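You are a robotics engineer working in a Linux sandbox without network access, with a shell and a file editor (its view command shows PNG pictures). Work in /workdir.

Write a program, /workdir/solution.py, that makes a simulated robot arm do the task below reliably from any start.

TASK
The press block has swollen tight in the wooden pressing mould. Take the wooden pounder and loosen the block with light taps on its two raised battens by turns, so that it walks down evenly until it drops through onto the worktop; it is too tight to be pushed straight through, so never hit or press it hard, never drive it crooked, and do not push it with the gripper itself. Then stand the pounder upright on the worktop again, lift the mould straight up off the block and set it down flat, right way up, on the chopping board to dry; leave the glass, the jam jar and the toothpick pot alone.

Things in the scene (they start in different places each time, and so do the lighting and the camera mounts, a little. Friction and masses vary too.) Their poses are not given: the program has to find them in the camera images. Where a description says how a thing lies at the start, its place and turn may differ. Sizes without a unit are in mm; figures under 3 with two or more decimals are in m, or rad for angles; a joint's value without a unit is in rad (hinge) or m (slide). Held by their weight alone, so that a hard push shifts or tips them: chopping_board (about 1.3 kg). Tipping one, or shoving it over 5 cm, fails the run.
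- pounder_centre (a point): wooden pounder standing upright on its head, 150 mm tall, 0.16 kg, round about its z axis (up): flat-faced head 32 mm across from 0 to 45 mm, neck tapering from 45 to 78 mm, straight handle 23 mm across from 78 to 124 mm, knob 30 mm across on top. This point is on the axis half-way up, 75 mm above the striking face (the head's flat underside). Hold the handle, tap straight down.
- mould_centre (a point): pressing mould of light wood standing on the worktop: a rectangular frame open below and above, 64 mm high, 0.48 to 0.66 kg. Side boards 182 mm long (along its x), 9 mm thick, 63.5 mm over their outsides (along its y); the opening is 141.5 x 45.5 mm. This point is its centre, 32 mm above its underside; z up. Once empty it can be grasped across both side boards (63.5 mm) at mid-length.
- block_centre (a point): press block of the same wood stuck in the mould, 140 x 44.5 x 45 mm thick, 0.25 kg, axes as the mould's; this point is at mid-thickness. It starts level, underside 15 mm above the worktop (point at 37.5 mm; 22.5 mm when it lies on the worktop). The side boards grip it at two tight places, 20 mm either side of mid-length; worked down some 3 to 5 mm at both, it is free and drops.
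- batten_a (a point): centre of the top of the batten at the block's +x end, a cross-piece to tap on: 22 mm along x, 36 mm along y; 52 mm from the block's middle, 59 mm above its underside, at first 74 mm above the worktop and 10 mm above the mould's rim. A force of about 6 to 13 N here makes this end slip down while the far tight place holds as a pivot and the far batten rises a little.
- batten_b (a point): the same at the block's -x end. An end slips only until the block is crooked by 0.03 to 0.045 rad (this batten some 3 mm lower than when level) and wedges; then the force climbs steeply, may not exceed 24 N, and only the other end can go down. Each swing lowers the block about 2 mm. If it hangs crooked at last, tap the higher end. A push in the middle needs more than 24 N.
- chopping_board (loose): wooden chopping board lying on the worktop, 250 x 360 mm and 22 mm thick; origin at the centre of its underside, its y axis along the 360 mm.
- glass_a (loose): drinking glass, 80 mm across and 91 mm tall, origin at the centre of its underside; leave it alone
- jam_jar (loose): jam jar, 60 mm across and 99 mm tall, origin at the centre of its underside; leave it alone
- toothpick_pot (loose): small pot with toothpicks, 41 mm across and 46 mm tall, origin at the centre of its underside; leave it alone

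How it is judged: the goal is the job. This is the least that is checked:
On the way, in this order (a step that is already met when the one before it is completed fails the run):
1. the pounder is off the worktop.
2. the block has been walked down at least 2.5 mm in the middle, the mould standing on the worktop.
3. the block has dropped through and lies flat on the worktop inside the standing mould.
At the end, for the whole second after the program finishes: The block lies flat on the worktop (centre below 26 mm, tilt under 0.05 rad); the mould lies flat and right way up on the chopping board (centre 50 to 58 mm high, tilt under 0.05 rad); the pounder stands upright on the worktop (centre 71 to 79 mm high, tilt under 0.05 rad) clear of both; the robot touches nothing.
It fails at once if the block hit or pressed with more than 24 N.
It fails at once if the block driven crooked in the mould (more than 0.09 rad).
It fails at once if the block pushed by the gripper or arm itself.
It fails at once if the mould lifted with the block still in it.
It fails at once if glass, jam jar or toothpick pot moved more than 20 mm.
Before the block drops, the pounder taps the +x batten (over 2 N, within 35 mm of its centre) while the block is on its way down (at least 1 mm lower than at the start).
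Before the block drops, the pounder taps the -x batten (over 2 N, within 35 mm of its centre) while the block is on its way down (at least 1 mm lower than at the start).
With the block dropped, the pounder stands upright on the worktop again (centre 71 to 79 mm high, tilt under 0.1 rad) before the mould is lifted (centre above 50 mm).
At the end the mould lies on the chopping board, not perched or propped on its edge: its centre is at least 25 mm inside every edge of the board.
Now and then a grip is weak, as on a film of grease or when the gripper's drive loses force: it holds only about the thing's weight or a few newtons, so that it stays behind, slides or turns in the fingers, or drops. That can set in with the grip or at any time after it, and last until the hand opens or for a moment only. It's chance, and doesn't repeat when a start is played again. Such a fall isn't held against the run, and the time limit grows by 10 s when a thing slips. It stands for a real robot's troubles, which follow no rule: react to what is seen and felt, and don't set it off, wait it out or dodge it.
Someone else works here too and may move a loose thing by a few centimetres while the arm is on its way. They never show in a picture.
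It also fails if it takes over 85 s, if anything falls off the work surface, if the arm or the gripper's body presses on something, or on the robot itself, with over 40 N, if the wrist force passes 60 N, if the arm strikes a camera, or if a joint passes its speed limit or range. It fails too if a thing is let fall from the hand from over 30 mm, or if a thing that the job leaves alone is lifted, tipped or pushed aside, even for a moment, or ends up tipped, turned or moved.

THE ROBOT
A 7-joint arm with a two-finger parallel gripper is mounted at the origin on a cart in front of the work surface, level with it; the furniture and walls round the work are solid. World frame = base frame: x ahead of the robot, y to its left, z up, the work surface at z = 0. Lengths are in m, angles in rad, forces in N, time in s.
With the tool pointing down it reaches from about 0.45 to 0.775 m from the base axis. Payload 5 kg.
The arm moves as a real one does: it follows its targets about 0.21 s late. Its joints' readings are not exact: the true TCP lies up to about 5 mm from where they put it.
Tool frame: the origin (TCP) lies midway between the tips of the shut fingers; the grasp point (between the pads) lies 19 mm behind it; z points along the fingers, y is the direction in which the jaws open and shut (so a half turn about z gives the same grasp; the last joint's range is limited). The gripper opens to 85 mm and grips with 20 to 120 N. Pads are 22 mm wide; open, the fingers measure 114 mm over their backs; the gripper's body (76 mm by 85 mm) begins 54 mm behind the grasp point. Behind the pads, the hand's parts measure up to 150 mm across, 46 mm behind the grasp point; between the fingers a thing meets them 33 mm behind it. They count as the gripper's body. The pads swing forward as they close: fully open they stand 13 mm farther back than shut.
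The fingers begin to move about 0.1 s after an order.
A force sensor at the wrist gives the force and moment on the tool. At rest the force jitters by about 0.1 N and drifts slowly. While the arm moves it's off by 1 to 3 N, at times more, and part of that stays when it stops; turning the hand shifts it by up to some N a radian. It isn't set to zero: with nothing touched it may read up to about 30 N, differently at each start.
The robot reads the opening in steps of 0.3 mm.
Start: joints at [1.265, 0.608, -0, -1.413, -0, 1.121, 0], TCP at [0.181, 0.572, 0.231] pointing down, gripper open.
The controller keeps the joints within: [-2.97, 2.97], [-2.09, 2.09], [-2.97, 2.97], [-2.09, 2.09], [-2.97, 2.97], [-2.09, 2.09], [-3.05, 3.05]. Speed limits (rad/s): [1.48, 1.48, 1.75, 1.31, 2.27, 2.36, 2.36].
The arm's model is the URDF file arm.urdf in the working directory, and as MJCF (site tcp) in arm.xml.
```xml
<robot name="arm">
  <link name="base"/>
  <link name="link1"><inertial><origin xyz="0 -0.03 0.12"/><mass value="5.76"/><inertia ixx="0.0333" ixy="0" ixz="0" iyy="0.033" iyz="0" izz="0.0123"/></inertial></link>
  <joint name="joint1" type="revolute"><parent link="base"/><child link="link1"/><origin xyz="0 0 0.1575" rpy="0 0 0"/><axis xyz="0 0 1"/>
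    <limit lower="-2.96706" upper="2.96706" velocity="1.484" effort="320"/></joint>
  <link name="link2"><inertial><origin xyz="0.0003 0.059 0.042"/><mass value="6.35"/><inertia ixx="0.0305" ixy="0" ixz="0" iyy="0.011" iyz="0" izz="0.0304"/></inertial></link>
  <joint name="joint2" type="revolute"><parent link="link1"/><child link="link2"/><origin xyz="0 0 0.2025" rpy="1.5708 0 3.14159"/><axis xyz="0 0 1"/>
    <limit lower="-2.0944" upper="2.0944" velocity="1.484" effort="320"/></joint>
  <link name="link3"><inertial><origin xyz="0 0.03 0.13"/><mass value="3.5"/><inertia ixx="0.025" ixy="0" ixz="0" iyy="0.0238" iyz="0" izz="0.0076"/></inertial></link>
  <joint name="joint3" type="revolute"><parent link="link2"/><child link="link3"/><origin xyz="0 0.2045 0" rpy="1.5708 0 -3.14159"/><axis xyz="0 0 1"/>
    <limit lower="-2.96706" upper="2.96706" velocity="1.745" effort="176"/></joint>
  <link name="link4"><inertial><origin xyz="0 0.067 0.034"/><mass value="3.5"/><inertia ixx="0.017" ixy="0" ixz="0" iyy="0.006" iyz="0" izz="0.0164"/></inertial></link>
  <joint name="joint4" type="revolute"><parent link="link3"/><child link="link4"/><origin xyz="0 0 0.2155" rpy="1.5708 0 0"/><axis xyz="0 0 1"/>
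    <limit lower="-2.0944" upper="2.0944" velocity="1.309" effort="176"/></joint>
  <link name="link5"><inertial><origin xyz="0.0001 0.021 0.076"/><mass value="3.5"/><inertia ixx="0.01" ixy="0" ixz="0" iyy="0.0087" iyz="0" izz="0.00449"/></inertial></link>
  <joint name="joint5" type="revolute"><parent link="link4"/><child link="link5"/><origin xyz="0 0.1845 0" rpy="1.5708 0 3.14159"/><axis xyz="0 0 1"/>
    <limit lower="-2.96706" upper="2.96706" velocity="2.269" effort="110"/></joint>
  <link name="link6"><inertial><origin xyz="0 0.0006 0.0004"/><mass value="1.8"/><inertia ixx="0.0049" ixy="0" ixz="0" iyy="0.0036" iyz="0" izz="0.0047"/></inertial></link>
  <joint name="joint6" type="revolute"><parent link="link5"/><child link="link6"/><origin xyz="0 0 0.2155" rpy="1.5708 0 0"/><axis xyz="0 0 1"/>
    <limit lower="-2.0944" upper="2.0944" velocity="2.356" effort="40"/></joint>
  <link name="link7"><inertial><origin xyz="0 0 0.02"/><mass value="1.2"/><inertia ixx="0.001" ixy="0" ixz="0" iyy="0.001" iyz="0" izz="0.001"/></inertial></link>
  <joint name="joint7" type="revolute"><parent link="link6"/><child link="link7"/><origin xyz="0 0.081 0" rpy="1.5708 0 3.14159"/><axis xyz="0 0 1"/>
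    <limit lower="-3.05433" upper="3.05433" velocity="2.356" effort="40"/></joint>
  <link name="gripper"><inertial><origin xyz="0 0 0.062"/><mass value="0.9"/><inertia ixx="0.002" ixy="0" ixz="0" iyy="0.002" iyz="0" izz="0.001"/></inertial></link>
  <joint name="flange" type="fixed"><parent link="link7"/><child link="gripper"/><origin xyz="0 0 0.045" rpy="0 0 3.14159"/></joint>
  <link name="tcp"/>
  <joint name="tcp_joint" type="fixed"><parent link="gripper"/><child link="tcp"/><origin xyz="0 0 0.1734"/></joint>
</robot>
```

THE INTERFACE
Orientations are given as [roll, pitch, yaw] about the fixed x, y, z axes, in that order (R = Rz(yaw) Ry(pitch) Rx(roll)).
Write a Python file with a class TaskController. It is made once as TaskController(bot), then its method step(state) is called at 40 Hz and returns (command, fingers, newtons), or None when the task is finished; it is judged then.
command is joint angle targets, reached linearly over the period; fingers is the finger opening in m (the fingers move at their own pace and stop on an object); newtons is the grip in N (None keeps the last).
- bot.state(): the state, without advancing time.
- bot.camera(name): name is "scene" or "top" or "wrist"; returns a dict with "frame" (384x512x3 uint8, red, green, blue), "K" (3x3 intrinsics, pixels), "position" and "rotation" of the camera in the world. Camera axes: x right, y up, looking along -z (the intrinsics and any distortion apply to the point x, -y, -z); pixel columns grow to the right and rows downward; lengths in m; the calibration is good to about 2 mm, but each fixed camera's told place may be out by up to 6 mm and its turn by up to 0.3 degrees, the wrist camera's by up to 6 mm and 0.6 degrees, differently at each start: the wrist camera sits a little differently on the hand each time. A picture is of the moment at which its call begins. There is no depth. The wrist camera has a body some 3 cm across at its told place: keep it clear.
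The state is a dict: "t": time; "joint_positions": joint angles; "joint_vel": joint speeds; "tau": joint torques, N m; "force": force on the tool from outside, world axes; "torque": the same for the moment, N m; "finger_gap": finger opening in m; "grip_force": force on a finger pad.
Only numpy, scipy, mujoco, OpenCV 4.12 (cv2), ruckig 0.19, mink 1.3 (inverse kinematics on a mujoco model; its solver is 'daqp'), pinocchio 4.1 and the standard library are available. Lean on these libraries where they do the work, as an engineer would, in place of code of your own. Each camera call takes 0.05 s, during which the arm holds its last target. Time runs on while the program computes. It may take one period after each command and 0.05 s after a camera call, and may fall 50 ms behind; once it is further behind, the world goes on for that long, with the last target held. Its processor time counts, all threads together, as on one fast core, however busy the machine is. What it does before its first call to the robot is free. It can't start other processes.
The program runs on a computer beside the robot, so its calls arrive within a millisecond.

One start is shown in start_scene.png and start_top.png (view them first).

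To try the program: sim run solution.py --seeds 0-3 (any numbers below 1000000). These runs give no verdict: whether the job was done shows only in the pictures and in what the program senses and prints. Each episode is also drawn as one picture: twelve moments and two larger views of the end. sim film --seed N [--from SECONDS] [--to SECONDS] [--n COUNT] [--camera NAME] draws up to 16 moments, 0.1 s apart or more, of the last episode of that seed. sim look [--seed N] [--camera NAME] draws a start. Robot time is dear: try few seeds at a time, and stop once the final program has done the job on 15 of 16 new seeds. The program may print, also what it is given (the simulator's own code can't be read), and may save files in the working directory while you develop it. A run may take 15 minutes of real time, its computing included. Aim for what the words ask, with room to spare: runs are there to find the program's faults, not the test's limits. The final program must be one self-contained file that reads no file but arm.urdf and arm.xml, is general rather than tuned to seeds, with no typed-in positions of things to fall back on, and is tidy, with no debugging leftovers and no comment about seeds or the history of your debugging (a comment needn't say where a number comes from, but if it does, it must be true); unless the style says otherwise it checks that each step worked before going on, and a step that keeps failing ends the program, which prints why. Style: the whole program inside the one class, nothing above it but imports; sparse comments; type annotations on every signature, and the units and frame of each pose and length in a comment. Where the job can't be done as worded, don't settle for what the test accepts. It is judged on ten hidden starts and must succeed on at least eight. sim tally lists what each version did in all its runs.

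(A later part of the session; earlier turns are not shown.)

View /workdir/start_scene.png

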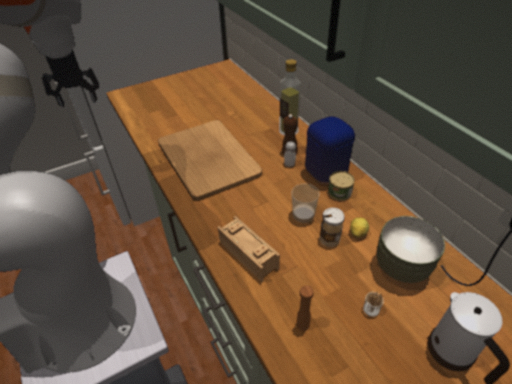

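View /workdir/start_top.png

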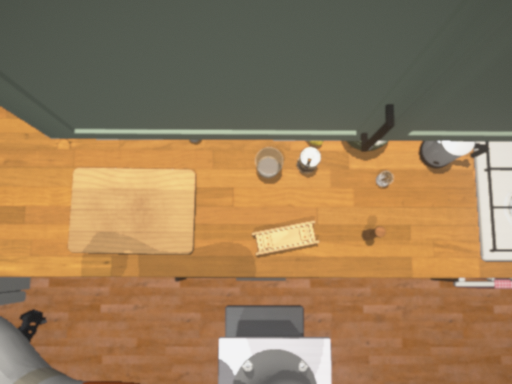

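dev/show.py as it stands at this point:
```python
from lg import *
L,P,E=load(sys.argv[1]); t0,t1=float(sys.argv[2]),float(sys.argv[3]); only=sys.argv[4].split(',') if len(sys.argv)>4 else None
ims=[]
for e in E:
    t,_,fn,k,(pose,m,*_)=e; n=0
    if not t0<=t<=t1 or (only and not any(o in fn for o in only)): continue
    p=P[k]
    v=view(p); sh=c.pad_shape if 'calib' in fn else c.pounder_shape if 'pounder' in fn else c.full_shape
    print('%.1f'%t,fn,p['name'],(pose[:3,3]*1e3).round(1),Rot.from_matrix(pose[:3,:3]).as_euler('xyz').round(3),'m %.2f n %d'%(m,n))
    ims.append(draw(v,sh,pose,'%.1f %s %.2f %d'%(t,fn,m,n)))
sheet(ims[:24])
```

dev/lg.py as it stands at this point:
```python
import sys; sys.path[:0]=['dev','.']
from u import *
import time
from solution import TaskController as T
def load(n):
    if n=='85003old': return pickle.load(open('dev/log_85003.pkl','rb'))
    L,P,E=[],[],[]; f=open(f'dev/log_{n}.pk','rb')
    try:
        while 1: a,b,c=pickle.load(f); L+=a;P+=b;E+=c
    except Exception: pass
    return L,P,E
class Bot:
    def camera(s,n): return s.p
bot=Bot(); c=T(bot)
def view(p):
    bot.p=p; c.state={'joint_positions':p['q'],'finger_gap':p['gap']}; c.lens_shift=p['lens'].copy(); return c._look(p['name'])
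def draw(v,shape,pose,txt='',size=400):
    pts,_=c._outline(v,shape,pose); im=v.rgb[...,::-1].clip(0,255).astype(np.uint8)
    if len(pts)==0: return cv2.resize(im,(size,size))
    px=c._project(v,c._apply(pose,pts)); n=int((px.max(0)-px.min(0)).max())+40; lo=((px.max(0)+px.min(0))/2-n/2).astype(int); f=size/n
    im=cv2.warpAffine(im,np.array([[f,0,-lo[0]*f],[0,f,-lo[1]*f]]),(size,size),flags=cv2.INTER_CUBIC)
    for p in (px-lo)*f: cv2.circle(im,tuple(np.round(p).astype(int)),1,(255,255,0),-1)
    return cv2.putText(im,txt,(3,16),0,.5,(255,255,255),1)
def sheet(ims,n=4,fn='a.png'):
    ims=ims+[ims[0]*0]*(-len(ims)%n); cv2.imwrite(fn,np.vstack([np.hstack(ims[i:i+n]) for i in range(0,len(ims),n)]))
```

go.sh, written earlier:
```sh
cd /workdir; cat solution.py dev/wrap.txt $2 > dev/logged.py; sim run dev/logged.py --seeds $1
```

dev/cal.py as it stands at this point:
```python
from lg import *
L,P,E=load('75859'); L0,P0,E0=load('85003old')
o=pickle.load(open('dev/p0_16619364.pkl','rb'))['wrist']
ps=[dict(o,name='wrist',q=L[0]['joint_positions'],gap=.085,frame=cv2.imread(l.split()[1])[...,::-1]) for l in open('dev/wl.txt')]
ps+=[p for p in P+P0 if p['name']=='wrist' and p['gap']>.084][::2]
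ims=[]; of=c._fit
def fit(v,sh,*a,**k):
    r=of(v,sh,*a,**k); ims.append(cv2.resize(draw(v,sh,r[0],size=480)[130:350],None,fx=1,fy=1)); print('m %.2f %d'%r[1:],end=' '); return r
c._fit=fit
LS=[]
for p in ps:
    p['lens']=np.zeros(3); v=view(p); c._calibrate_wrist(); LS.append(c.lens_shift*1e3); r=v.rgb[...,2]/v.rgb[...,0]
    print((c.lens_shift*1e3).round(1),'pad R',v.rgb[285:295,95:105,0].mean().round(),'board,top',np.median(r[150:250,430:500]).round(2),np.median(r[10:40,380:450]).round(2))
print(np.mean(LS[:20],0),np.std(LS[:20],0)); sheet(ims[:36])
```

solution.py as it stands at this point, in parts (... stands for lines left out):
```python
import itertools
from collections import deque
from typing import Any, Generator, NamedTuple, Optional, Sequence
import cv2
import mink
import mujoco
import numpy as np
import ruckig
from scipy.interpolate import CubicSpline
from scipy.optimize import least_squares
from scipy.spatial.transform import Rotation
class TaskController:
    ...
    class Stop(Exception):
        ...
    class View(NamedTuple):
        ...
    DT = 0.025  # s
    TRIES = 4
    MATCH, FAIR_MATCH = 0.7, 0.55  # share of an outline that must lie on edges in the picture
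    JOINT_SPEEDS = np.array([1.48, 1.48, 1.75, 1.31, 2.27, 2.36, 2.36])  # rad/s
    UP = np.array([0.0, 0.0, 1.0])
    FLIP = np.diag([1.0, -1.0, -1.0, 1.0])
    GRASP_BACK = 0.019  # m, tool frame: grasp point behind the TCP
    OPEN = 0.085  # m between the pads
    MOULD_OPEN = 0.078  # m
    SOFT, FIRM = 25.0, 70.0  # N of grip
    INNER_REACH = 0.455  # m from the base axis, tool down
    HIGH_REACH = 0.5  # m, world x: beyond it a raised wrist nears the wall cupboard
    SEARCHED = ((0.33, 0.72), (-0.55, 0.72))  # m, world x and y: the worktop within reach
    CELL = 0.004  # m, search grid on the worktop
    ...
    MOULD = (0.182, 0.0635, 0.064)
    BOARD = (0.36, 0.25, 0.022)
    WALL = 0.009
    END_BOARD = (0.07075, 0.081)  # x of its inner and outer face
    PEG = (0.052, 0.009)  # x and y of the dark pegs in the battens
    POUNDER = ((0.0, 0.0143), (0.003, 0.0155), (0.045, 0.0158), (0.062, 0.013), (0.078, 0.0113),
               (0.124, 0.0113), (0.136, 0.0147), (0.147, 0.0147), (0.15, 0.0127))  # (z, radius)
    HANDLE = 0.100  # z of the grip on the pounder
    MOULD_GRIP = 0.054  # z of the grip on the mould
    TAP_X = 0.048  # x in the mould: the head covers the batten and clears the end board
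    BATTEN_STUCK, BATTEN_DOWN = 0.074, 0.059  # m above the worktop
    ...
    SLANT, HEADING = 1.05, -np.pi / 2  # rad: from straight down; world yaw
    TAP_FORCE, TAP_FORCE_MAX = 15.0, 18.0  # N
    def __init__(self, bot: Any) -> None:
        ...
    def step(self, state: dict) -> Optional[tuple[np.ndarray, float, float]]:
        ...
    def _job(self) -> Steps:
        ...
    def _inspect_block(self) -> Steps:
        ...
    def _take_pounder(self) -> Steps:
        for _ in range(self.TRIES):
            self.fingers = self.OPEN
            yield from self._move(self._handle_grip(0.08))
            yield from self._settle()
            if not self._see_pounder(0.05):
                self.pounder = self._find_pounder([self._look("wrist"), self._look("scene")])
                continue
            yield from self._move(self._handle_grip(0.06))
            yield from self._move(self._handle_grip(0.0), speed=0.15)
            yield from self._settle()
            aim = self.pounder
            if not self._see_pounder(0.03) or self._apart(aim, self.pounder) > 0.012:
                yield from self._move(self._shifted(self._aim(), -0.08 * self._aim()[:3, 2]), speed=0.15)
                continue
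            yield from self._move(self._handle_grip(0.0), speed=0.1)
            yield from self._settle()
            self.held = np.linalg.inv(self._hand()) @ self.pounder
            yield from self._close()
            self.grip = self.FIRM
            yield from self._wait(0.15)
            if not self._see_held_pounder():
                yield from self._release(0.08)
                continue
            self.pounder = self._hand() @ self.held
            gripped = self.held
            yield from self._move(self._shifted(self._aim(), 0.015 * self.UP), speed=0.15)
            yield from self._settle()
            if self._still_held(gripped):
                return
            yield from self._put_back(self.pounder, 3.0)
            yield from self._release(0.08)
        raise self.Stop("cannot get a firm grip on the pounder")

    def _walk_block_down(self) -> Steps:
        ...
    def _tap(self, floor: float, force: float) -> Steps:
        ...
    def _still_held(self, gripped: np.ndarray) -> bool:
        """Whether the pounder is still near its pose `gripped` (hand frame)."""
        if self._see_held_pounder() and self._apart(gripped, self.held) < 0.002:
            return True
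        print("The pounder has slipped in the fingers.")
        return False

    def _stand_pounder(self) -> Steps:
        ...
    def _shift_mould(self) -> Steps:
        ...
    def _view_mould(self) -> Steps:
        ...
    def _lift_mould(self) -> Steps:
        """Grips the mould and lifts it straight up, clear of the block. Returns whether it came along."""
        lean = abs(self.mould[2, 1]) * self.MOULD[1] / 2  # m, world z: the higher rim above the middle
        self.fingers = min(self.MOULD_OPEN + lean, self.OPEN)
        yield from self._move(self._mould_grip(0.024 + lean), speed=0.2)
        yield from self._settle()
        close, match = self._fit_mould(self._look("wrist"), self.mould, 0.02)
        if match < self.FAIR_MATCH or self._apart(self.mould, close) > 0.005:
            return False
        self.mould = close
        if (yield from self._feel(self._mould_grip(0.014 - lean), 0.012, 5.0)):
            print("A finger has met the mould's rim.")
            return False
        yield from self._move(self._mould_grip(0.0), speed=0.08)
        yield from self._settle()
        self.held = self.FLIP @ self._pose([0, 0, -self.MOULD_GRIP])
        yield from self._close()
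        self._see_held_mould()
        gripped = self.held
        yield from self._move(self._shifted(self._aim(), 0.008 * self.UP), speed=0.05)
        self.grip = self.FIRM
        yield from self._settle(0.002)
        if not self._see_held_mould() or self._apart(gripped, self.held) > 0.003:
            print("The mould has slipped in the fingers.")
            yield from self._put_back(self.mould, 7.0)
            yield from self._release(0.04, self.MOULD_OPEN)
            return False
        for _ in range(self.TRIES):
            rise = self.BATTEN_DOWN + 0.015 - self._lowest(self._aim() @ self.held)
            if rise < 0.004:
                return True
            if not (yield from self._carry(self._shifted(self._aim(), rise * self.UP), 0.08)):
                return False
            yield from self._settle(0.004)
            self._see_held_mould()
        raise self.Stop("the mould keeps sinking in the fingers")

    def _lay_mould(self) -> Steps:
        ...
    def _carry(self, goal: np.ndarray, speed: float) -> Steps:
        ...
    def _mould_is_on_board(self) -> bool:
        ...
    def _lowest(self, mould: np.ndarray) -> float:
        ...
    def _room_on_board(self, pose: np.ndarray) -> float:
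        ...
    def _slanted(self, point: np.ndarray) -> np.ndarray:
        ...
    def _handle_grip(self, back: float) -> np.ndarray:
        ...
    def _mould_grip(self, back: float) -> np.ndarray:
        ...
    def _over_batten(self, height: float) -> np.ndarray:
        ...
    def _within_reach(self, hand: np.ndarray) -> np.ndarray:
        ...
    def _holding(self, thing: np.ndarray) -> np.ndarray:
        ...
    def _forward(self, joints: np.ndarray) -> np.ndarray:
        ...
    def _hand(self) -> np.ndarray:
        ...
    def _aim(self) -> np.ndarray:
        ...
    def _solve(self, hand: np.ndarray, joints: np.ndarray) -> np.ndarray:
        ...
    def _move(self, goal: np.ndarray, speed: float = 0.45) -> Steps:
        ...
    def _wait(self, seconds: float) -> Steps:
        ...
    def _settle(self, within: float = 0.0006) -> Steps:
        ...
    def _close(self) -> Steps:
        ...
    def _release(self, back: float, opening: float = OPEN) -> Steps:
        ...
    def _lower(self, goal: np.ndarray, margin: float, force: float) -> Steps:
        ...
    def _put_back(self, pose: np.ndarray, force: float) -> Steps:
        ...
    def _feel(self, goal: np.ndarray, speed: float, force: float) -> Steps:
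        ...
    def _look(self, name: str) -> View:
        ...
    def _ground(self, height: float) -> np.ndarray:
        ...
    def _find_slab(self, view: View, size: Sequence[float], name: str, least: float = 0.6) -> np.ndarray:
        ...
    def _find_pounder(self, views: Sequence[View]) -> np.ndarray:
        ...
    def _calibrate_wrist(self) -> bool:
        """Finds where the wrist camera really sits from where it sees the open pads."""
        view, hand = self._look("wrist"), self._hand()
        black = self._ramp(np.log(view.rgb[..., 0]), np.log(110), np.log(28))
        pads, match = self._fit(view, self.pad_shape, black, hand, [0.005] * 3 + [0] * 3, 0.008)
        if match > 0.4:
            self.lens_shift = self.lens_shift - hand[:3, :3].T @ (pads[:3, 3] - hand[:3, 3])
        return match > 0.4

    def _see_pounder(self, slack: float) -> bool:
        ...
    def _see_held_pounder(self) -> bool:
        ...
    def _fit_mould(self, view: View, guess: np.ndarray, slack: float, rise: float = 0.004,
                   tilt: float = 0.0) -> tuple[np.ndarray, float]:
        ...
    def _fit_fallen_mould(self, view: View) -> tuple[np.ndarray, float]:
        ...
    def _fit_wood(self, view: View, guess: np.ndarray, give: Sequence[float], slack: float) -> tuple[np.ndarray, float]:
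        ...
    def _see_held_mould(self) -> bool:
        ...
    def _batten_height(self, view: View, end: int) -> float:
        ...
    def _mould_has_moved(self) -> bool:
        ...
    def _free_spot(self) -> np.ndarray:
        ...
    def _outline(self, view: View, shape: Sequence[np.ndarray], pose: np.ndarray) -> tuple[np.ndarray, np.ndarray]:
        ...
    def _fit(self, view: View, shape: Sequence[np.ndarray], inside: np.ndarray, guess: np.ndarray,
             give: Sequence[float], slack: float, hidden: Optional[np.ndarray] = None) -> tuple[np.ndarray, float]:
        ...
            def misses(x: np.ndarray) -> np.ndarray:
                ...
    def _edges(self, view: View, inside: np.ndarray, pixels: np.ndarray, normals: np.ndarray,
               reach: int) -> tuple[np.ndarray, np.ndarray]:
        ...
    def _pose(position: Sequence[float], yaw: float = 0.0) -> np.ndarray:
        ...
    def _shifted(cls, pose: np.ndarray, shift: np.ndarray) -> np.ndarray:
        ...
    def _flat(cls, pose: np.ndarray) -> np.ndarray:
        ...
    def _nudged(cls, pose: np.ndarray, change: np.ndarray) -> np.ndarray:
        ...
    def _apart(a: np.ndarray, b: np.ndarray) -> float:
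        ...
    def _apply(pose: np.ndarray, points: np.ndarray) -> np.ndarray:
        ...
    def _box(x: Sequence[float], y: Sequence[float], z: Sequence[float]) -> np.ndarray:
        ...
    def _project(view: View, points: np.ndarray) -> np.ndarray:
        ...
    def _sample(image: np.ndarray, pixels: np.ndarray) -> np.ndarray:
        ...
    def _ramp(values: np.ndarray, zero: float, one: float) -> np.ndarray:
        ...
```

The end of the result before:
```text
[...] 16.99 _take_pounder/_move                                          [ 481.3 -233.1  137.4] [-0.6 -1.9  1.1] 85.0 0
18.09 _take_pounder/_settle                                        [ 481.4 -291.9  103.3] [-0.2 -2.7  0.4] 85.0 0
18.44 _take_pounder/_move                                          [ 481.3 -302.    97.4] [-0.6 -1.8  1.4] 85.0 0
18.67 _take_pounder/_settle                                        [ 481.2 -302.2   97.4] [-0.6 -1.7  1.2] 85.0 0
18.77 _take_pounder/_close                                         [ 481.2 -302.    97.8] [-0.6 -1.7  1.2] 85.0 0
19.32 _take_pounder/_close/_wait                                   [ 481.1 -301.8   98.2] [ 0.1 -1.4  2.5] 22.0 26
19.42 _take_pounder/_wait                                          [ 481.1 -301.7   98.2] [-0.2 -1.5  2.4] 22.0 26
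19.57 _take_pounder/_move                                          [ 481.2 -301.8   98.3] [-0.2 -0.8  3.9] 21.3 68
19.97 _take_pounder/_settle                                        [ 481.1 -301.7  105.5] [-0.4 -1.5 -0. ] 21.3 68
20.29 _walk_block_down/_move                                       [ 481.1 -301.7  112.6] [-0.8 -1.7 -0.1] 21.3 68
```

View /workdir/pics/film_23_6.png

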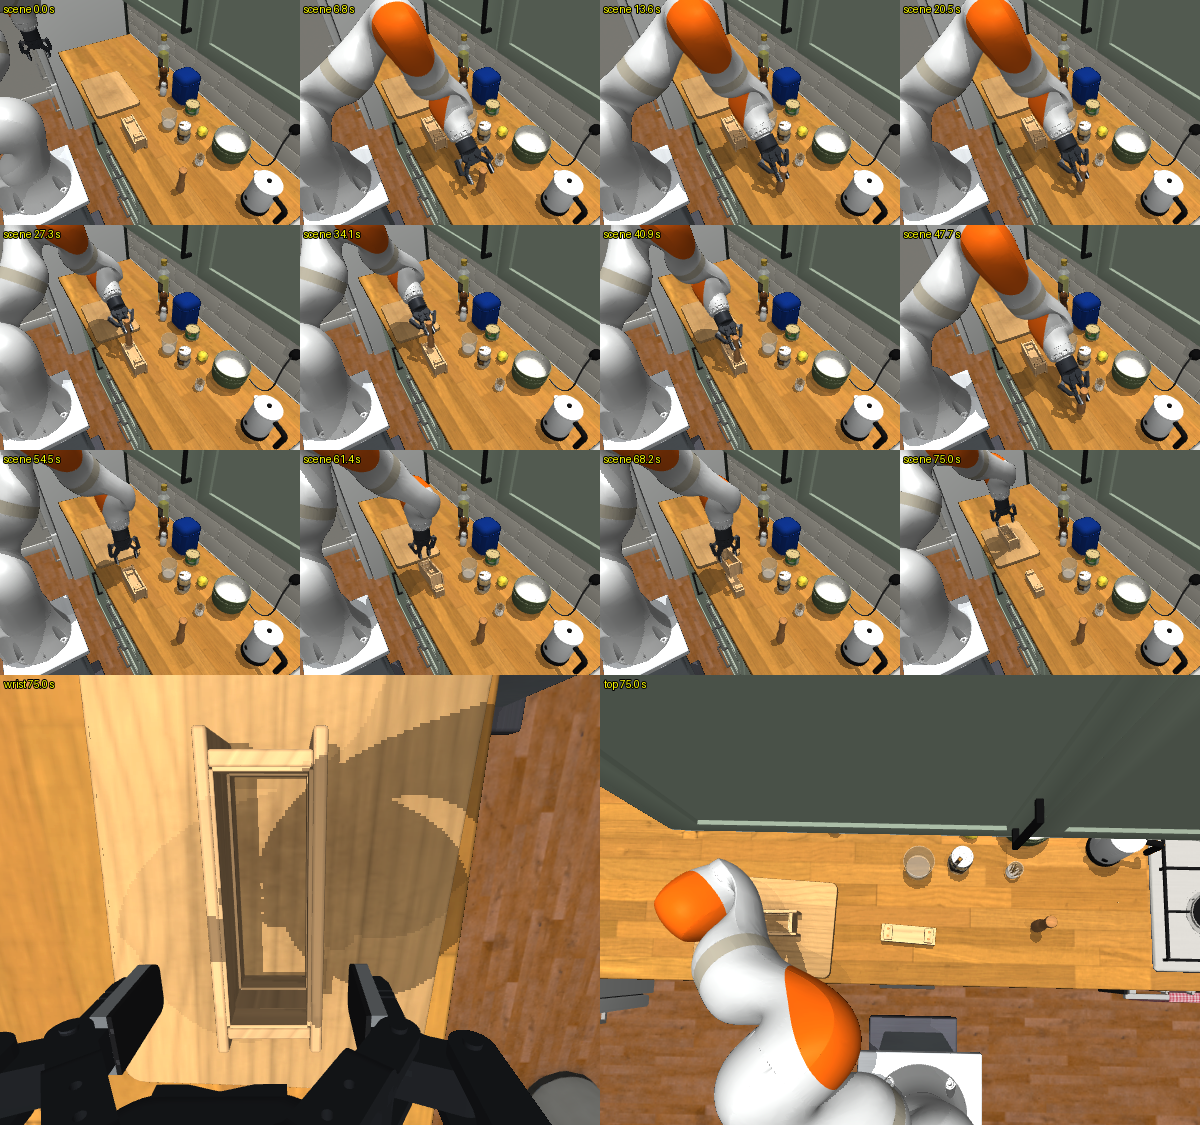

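```bash
cd /workdir && sim run solution.py --seeds 100-103
```

```text
seed 100: ran (6.09 s, 0.42 s of it while the program computed)
  peaks (forces smoothed over 0.04 s; joint_speed as a share of its limit): {'wrist_N': 1.82, 'joint_speed': 0.72}
  printed:
    Stopped at 4.6 s: the wrist camera cannot make out the mould
seed 101: ran (57.66 s, 0.53 s of it while the program computed)
  peaks (forces smoothed over 0.04 s; joint_speed as a share of its limit): {'wrist_N': 13.86, 'joint_speed': 0.72}
  printed:
    Done: block out, pounder standing, mould on the board.
seed 102: ran (58.55 s, 0.68 s of it while the program computed)
  peaks (forces smoothed over 0.04 s; joint_speed as a share of its limit): {'wrist_N': 12.92, 'joint_speed': 0.71}; upsets: ['pounder was moved 26 mm at 4.8 s']
  printed:
    Done: block out, pounder standing, mould on the board.
seed 103: ran (55.52 s, 0.54 s of it while the program computed)
  peaks (forces smoothed over 0.04 s; joint_speed as a share of its limit): {'wrist_N': 12.2, 'joint_speed': 0.72}; upsets: ['pounder was moved 18 mm at 4.3 s']
  printed:
    Done: block out, pounder standing, mould on the board.
seed 100 drawn, picture: /workdir/pics/film_27_100.png
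seed 101 drawn, picture: /workdir/pics/film_27_101.png
seed 102 drawn, picture: /workdir/pics/film_27_102.png
seed 103 drawn, picture: /workdir/pics/film_27_103.png
4 run
```

```bash
cd /workdir && cat > dev/short.txt <<'E'

_W=TaskController
class TaskController(_W):
    def _see_pounder(s,slack):
        r=super()._see_pounder(slack); print('matches',[(e[2][1:9],round(e[4][1],2)) for e in s.E],'mould',s.mould[:2,3].round(3),'pounder',s.pounder[:2,3].round(3),'board',s.board[:2,3].round(3)); s.step_end=True; return r
    step_end=False
    def step(s,st):
        r=super().step(st); return None if s.step_end else r
E
bash dev/go.sh 100 dev/short.txt | tee o.txt; n=$(grep -o 'log [0-9]*' o.txt | cut -c5-); python3 dev/show.py $n 0 9
```

View /workdir/a.png

```text
seed 100: ran (6.06 s, 0.43 s of it while the program computed)
  peaks (forces smoothed over 0.04 s; joint_speed as a share of its limit): {'wrist_N': 1.82, 'joint_speed': 0.72}
  printed:
    log 87618
    lens [0. 0. 0.] False
    lens [0. 0. 0.] False
    lens [0. 0. 0.] False
    lens [0. 0. 0.] False
    Stopped at 4.6 s: the wrist camera cannot make out the mould
seed 100 drawn, picture: /workdir/pics/film_28_100.png
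1 run
3.3 _calibrate_wrist wrist [469.8  99.3 175.7] [ 3.138 -1.05  -1.565] m 0.37 n 0
3.3 _fit_mould scene [479.9 -28.9   0. ] [ 0.     0.    -1.956] m 0.93 n 0
3.3 _fit_mould wrist [473.3 -27.8  -4.6] [ 0.     0.    -1.956] m 0.95 n 0
4.1 _calibrate_wrist wrist [479.6 111.5 175.7] [-3.142 -1.05  -1.571] m 0.34 n 0
4.1 _fit_mould scene [480.  -28.7   0. ] [ 0.     0.    -1.957] m 0.94 n 0
4.1 _fit_mould wrist [473.1 -27.7  -4.7] [ 0.     0.    -1.955] m 0.95 n 0
4.4 _calibrate_wrist wrist [479.9 111.8 175.6] [-3.142 -1.05  -1.571] m 0.34 n 0
4.4 _fit_mould scene [480.  -28.8   0. ] [ 0.     0.    -1.957] m 0.94 n 0
4.4 _fit_mould wrist [473.  -27.7  -4.7] [ 0.     0.    -1.956] m 0.95 n 0
4.6 _calibrate_wrist wrist [480.  111.9 175.6] [ 3.142 -1.05  -1.571] m 0.35 n 0
4.6 _fit_mould scene [480.  -28.7   0. ] [ 0.     0.    -1.957] m 0.94 n 0
4.6 _fit_mould wrist [473.  -27.7  -4.7] [ 0.     0.    -1.956] m 0.94 n 0
```

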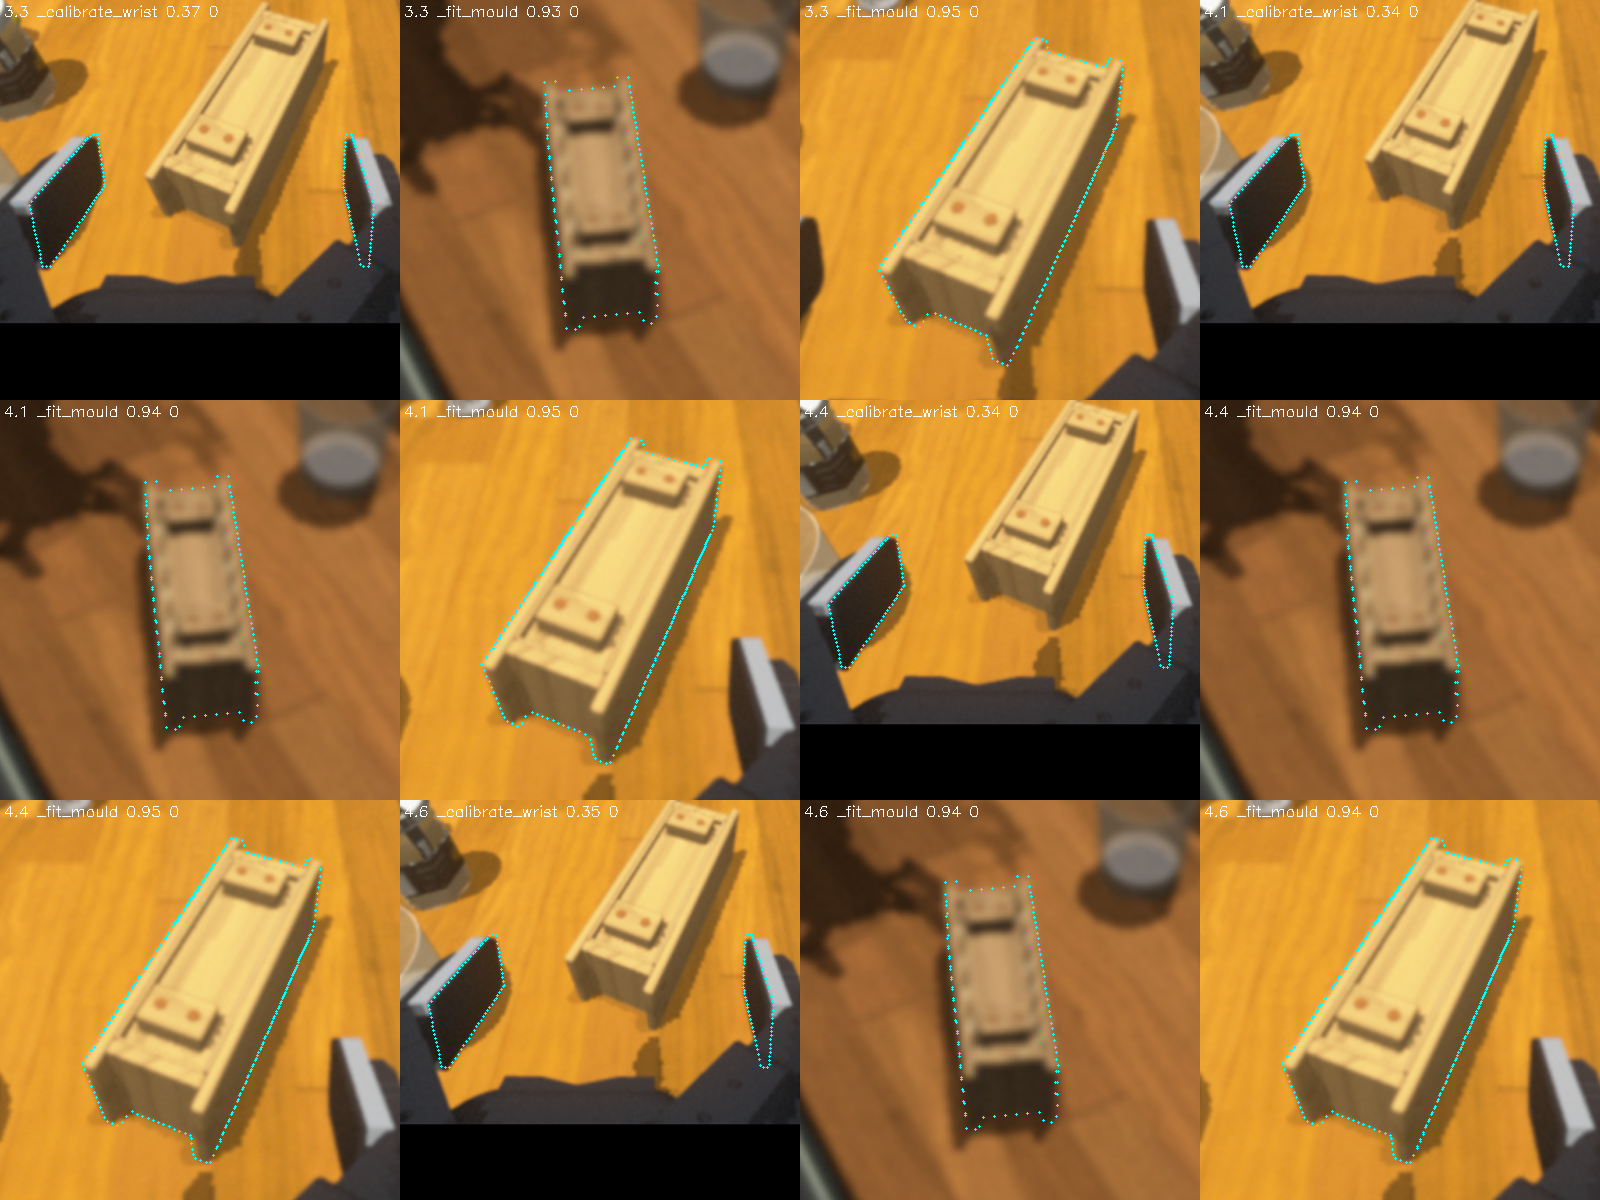

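```bash
cd /workdir && python3 - <<'E'
s=open('solution.py').read()
a="black = self._ramp(np.log(view.rgb[..., 0]), np.log(110), np.log(28))"
assert a in s
s=s.replace(a,"black = -np.log(view.rgb[..., 0] + 10)")
open('solution.py','w').write(s)
E
cat > dev/haze.py <<'E'
from lg import *
o=pickle.load(open('dev/p0_16619364.pkl','rb'))['wrist']; L,P,E=load('87618')
of=T._fit; last=[]
def fit(*a,**k):
    r=of(c,*a,**k); last.append(r); return r
c._fit=fit
def hz(p,k):
    f=p['frame'].astype(np.float32); b=cv2.resize(cv2.GaussianBlur(cv2.resize(f,None,fx=.125,fy=.125,interpolation=cv2.INTER_AREA),(0,0),6),(512,384)); return dict(p,frame=((1-k)*f+k*b).astype(np.uint8))
ps=[dict(o,name='wrist',q=L[0]['joint_positions'],gap=.085,frame=cv2.imread(l.split()[1])[...,::-1]) for l in open('dev/wl.txt')]+[P[2]]
for p in ps:
    p['lens']=np.zeros(3); view(p); c._calibrate_wrist(); print('%.2f'%last[-1][1],(c.lens_shift*1e3).round(1),end=' | ')
print(); cv2.imwrite('a.png',np.hstack([P[2]['frame'],hz(load('78315')[1][2],.3)['frame']])[...,::-1])
for n in ('79827','25864','16428','78315'):
    L,P,E=load(n); c.board=c._find_slab(view(P[0]),c.BOARD,'b')
    for k in (0,.3):
        out={}
        for e in E:
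            fn,p,pose=e[2],P[e[3]],e[4][0]
            if e[4][1]<.5: continue
            v=view(hz(p,k)); g=c._shifted(pose,np.array([.002,-.002,0]))
            if fn=='_calibrate_wrist': c._calibrate_wrist()
            elif fn=='_see_pounder': c.pounder=g; c._see_pounder(.04)
            elif fn=='_see_held_pounder': c.held=np.linalg.inv(c._hand())@g; c._see_held_pounder()
            elif fn=='_see_held_mould': c.held=np.linalg.inv(c._hand())@g; c._see_held_mould()
            else:
                c._fit_mould(v,g,.04,0 if p['name']=='scene' else .004)
                if p['name']=='wrist' and e[0]<45:
                    if e[0]<5: w=c._sample(v.rgb,c._project(v,c._apply(pose,c._box((-0.07, -0.06), (-0.01, 0, 0.01), (0.01, 0.02, 0.03))))); c.mould_tone=np.median(w[:,2]/w[:,1])
            key=fn[1:]+p['name'][0]+('B' if 'mould' in fn and c._room_on_board(pose)>-.081 else '')
            out.setdefault(key,[]).append((last[-1][1],c._apart(last[-1][0],pose)*1e3))
        print(n,k,{a:'%.2f/%.1f'%(min(x[0] for x in b),max(x[1] for x in b)) for a,b in out.items()})
        t,s=view(hz(P[0],k)),view(hz(P[1],k)); print('    ',c._find_slab(t,c.MOULD,'m')[:2,3],c._find_slab(t,c.BOARD,'m')[:2,3],c._find_pounder([t,s])[:2,3])
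E
python3 dev/haze.py
```

View /workdir/a.png

```text
0.73 [ 4.8 -1.2 -1.7] | 0.71 [ 0.  -0.8  2.2] | 0.67 [-0.3 -0.7 -5.1] | 0.65 [-4.  -2.  -3.5] | 0.69 [ 0.6 -2.5  3.9] | 0.68 [0.8 1.1 0.6] | 0.69 [1.6 1.7 0.1] | 0.65 [ 0.5 -3.   0.5] | 0.69 [ 4.2  3.1 -3.1] | 0.68 [ 5.3 -2.1 -3.6] | 0.68 [-1.7 -0.2  3.3] | 0.72 [ 0.5 -3.5  1.2] | 0.71 [ 3.  -2.1  0.6] | 0.66 [-0.7  4.8  2.8] | 0.71 [3.4 0.5 2.1] | 0.71 [-3.4  0.6  2.1] | 0.74 [ 3.5 -1.4  3.3] | 0.72 [ 1.7  2.6 -0.8] | 0.68 [ 0.1 -0.9  1.7] | 0.68 [-1.4 -0.7  0.3] | 0.73 [ 4.5  0.3 -1.3] | 
79827 0 {'calibrate_wristw': '0.69/0.6', 'fit_moulds': '0.88/0.6', 'fit_mouldw': '0.82/0.1', 'see_pounderw': '0.99/0.1', 'see_held_pounderw': '0.67/0.1', 'see_held_mouldw': '0.68/0.1', 'fit_mouldwB': '0.66/0.1', 'see_held_mouldwB': '0.61/0.0'}
     [ 0.486 -0.022] [0.466 0.406] [ 0.546 -0.262]
79827 0.3 {'calibrate_wristw': '0.64/0.6', 'fit_moulds': '0.66/18.4', 'fit_mouldw': '0.69/0.9', 'see_pounderw': '0.89/1.0', 'see_held_pounderw': '0.62/1.0', 'see_held_mouldw': '0.55/0.6', 'fit_mouldwB': '0.63/0.6', 'see_held_mouldwB': '0.58/0.2'}
     [ 0.482 -0.026] [0.47  0.402] [ 0.546 -0.262]
25864 0 {'calibrate_wristw': '0.69/1.1', 'fit_moulds': '0.90/0.1', 'fit_mouldw': '0.93/0.1', 'see_pounderw': '0.92/0.2', 'see_held_pounderw': '0.61/0.1', 'see_held_mouldw': '0.89/0.1', 'fit_mouldwB': '0.74/0.1', 'see_held_mouldwB': '0.69/0.0'}
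     [0.522 0.022] [0.51  0.422] [ 0.434 -0.25 ]
25864 0.3 {'calibrate_wristw': '0.66/0.6', 'fit_moulds': '0.82/1.3', 'fit_mouldw': '0.91/0.7', 'see_pounderw': '0.00/3.9', 'see_held_pounderw': '0.36/13.6', 'see_held_mouldw': '0.69/0.5', 'fit_mouldwB': '0.74/0.1', 'see_held_mouldwB': '0.63/0.2'}
     [0.522 0.022] [0.51  0.422] [ 0.434 -0.25 ]
16428 0 {'calibrate_wristw': '0.71/0.4', 'fit_moulds': '0.83/0.2', 'fit_mouldw': '0.81/24.5', 'see_pounderw': '0.92/0.1', 'see_held_pounderw': '0.68/0.1', 'see_held_mouldw': '0.82/0.1', 'see_held_mouldwB': '0.72/0.0', 'fit_mouldwB': '0.77/0.0'}
     [0.45  0.034] [0.47 0.41] [ 0.482 -0.306]
16428 0.3 {'calibrate_wristw': '0.70/0.1', 'fit_moulds': '0.78/0.8', 'fit_mouldw': '0.82/24.6', 'see_pounderw': '0.27/4.6', 'see_held_pounderw': '0.59/1.0', 'see_held_mouldw': '0.65/0.5', 'see_held_mouldwB': '0.66/0.1', 'fit_mouldwB': '0.77/0.0'}
Traceback (most recent call last):
  File "/workdir/dev/haze.py", line 32, in <module>
    t,s=view(hz(P[0],k)),view(hz(P[1],k)); print('    ',c._find_slab(t,c.MOULD,'m')[:2,3],c._find_slab(t,c.BOARD,'m')[:2,3],c._find_pounder([t,s])[:2,3])
                                                                                                                            ~~~~~~~~~~~~~~~^^^^^^^
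  File "/workdir/solution.py", line 587, in _find_pounder
    raise self.Stop("cannot find the pounder standing on the worktop")
solution.TaskController.Stop: cannot find the pounder standing on the worktop
```

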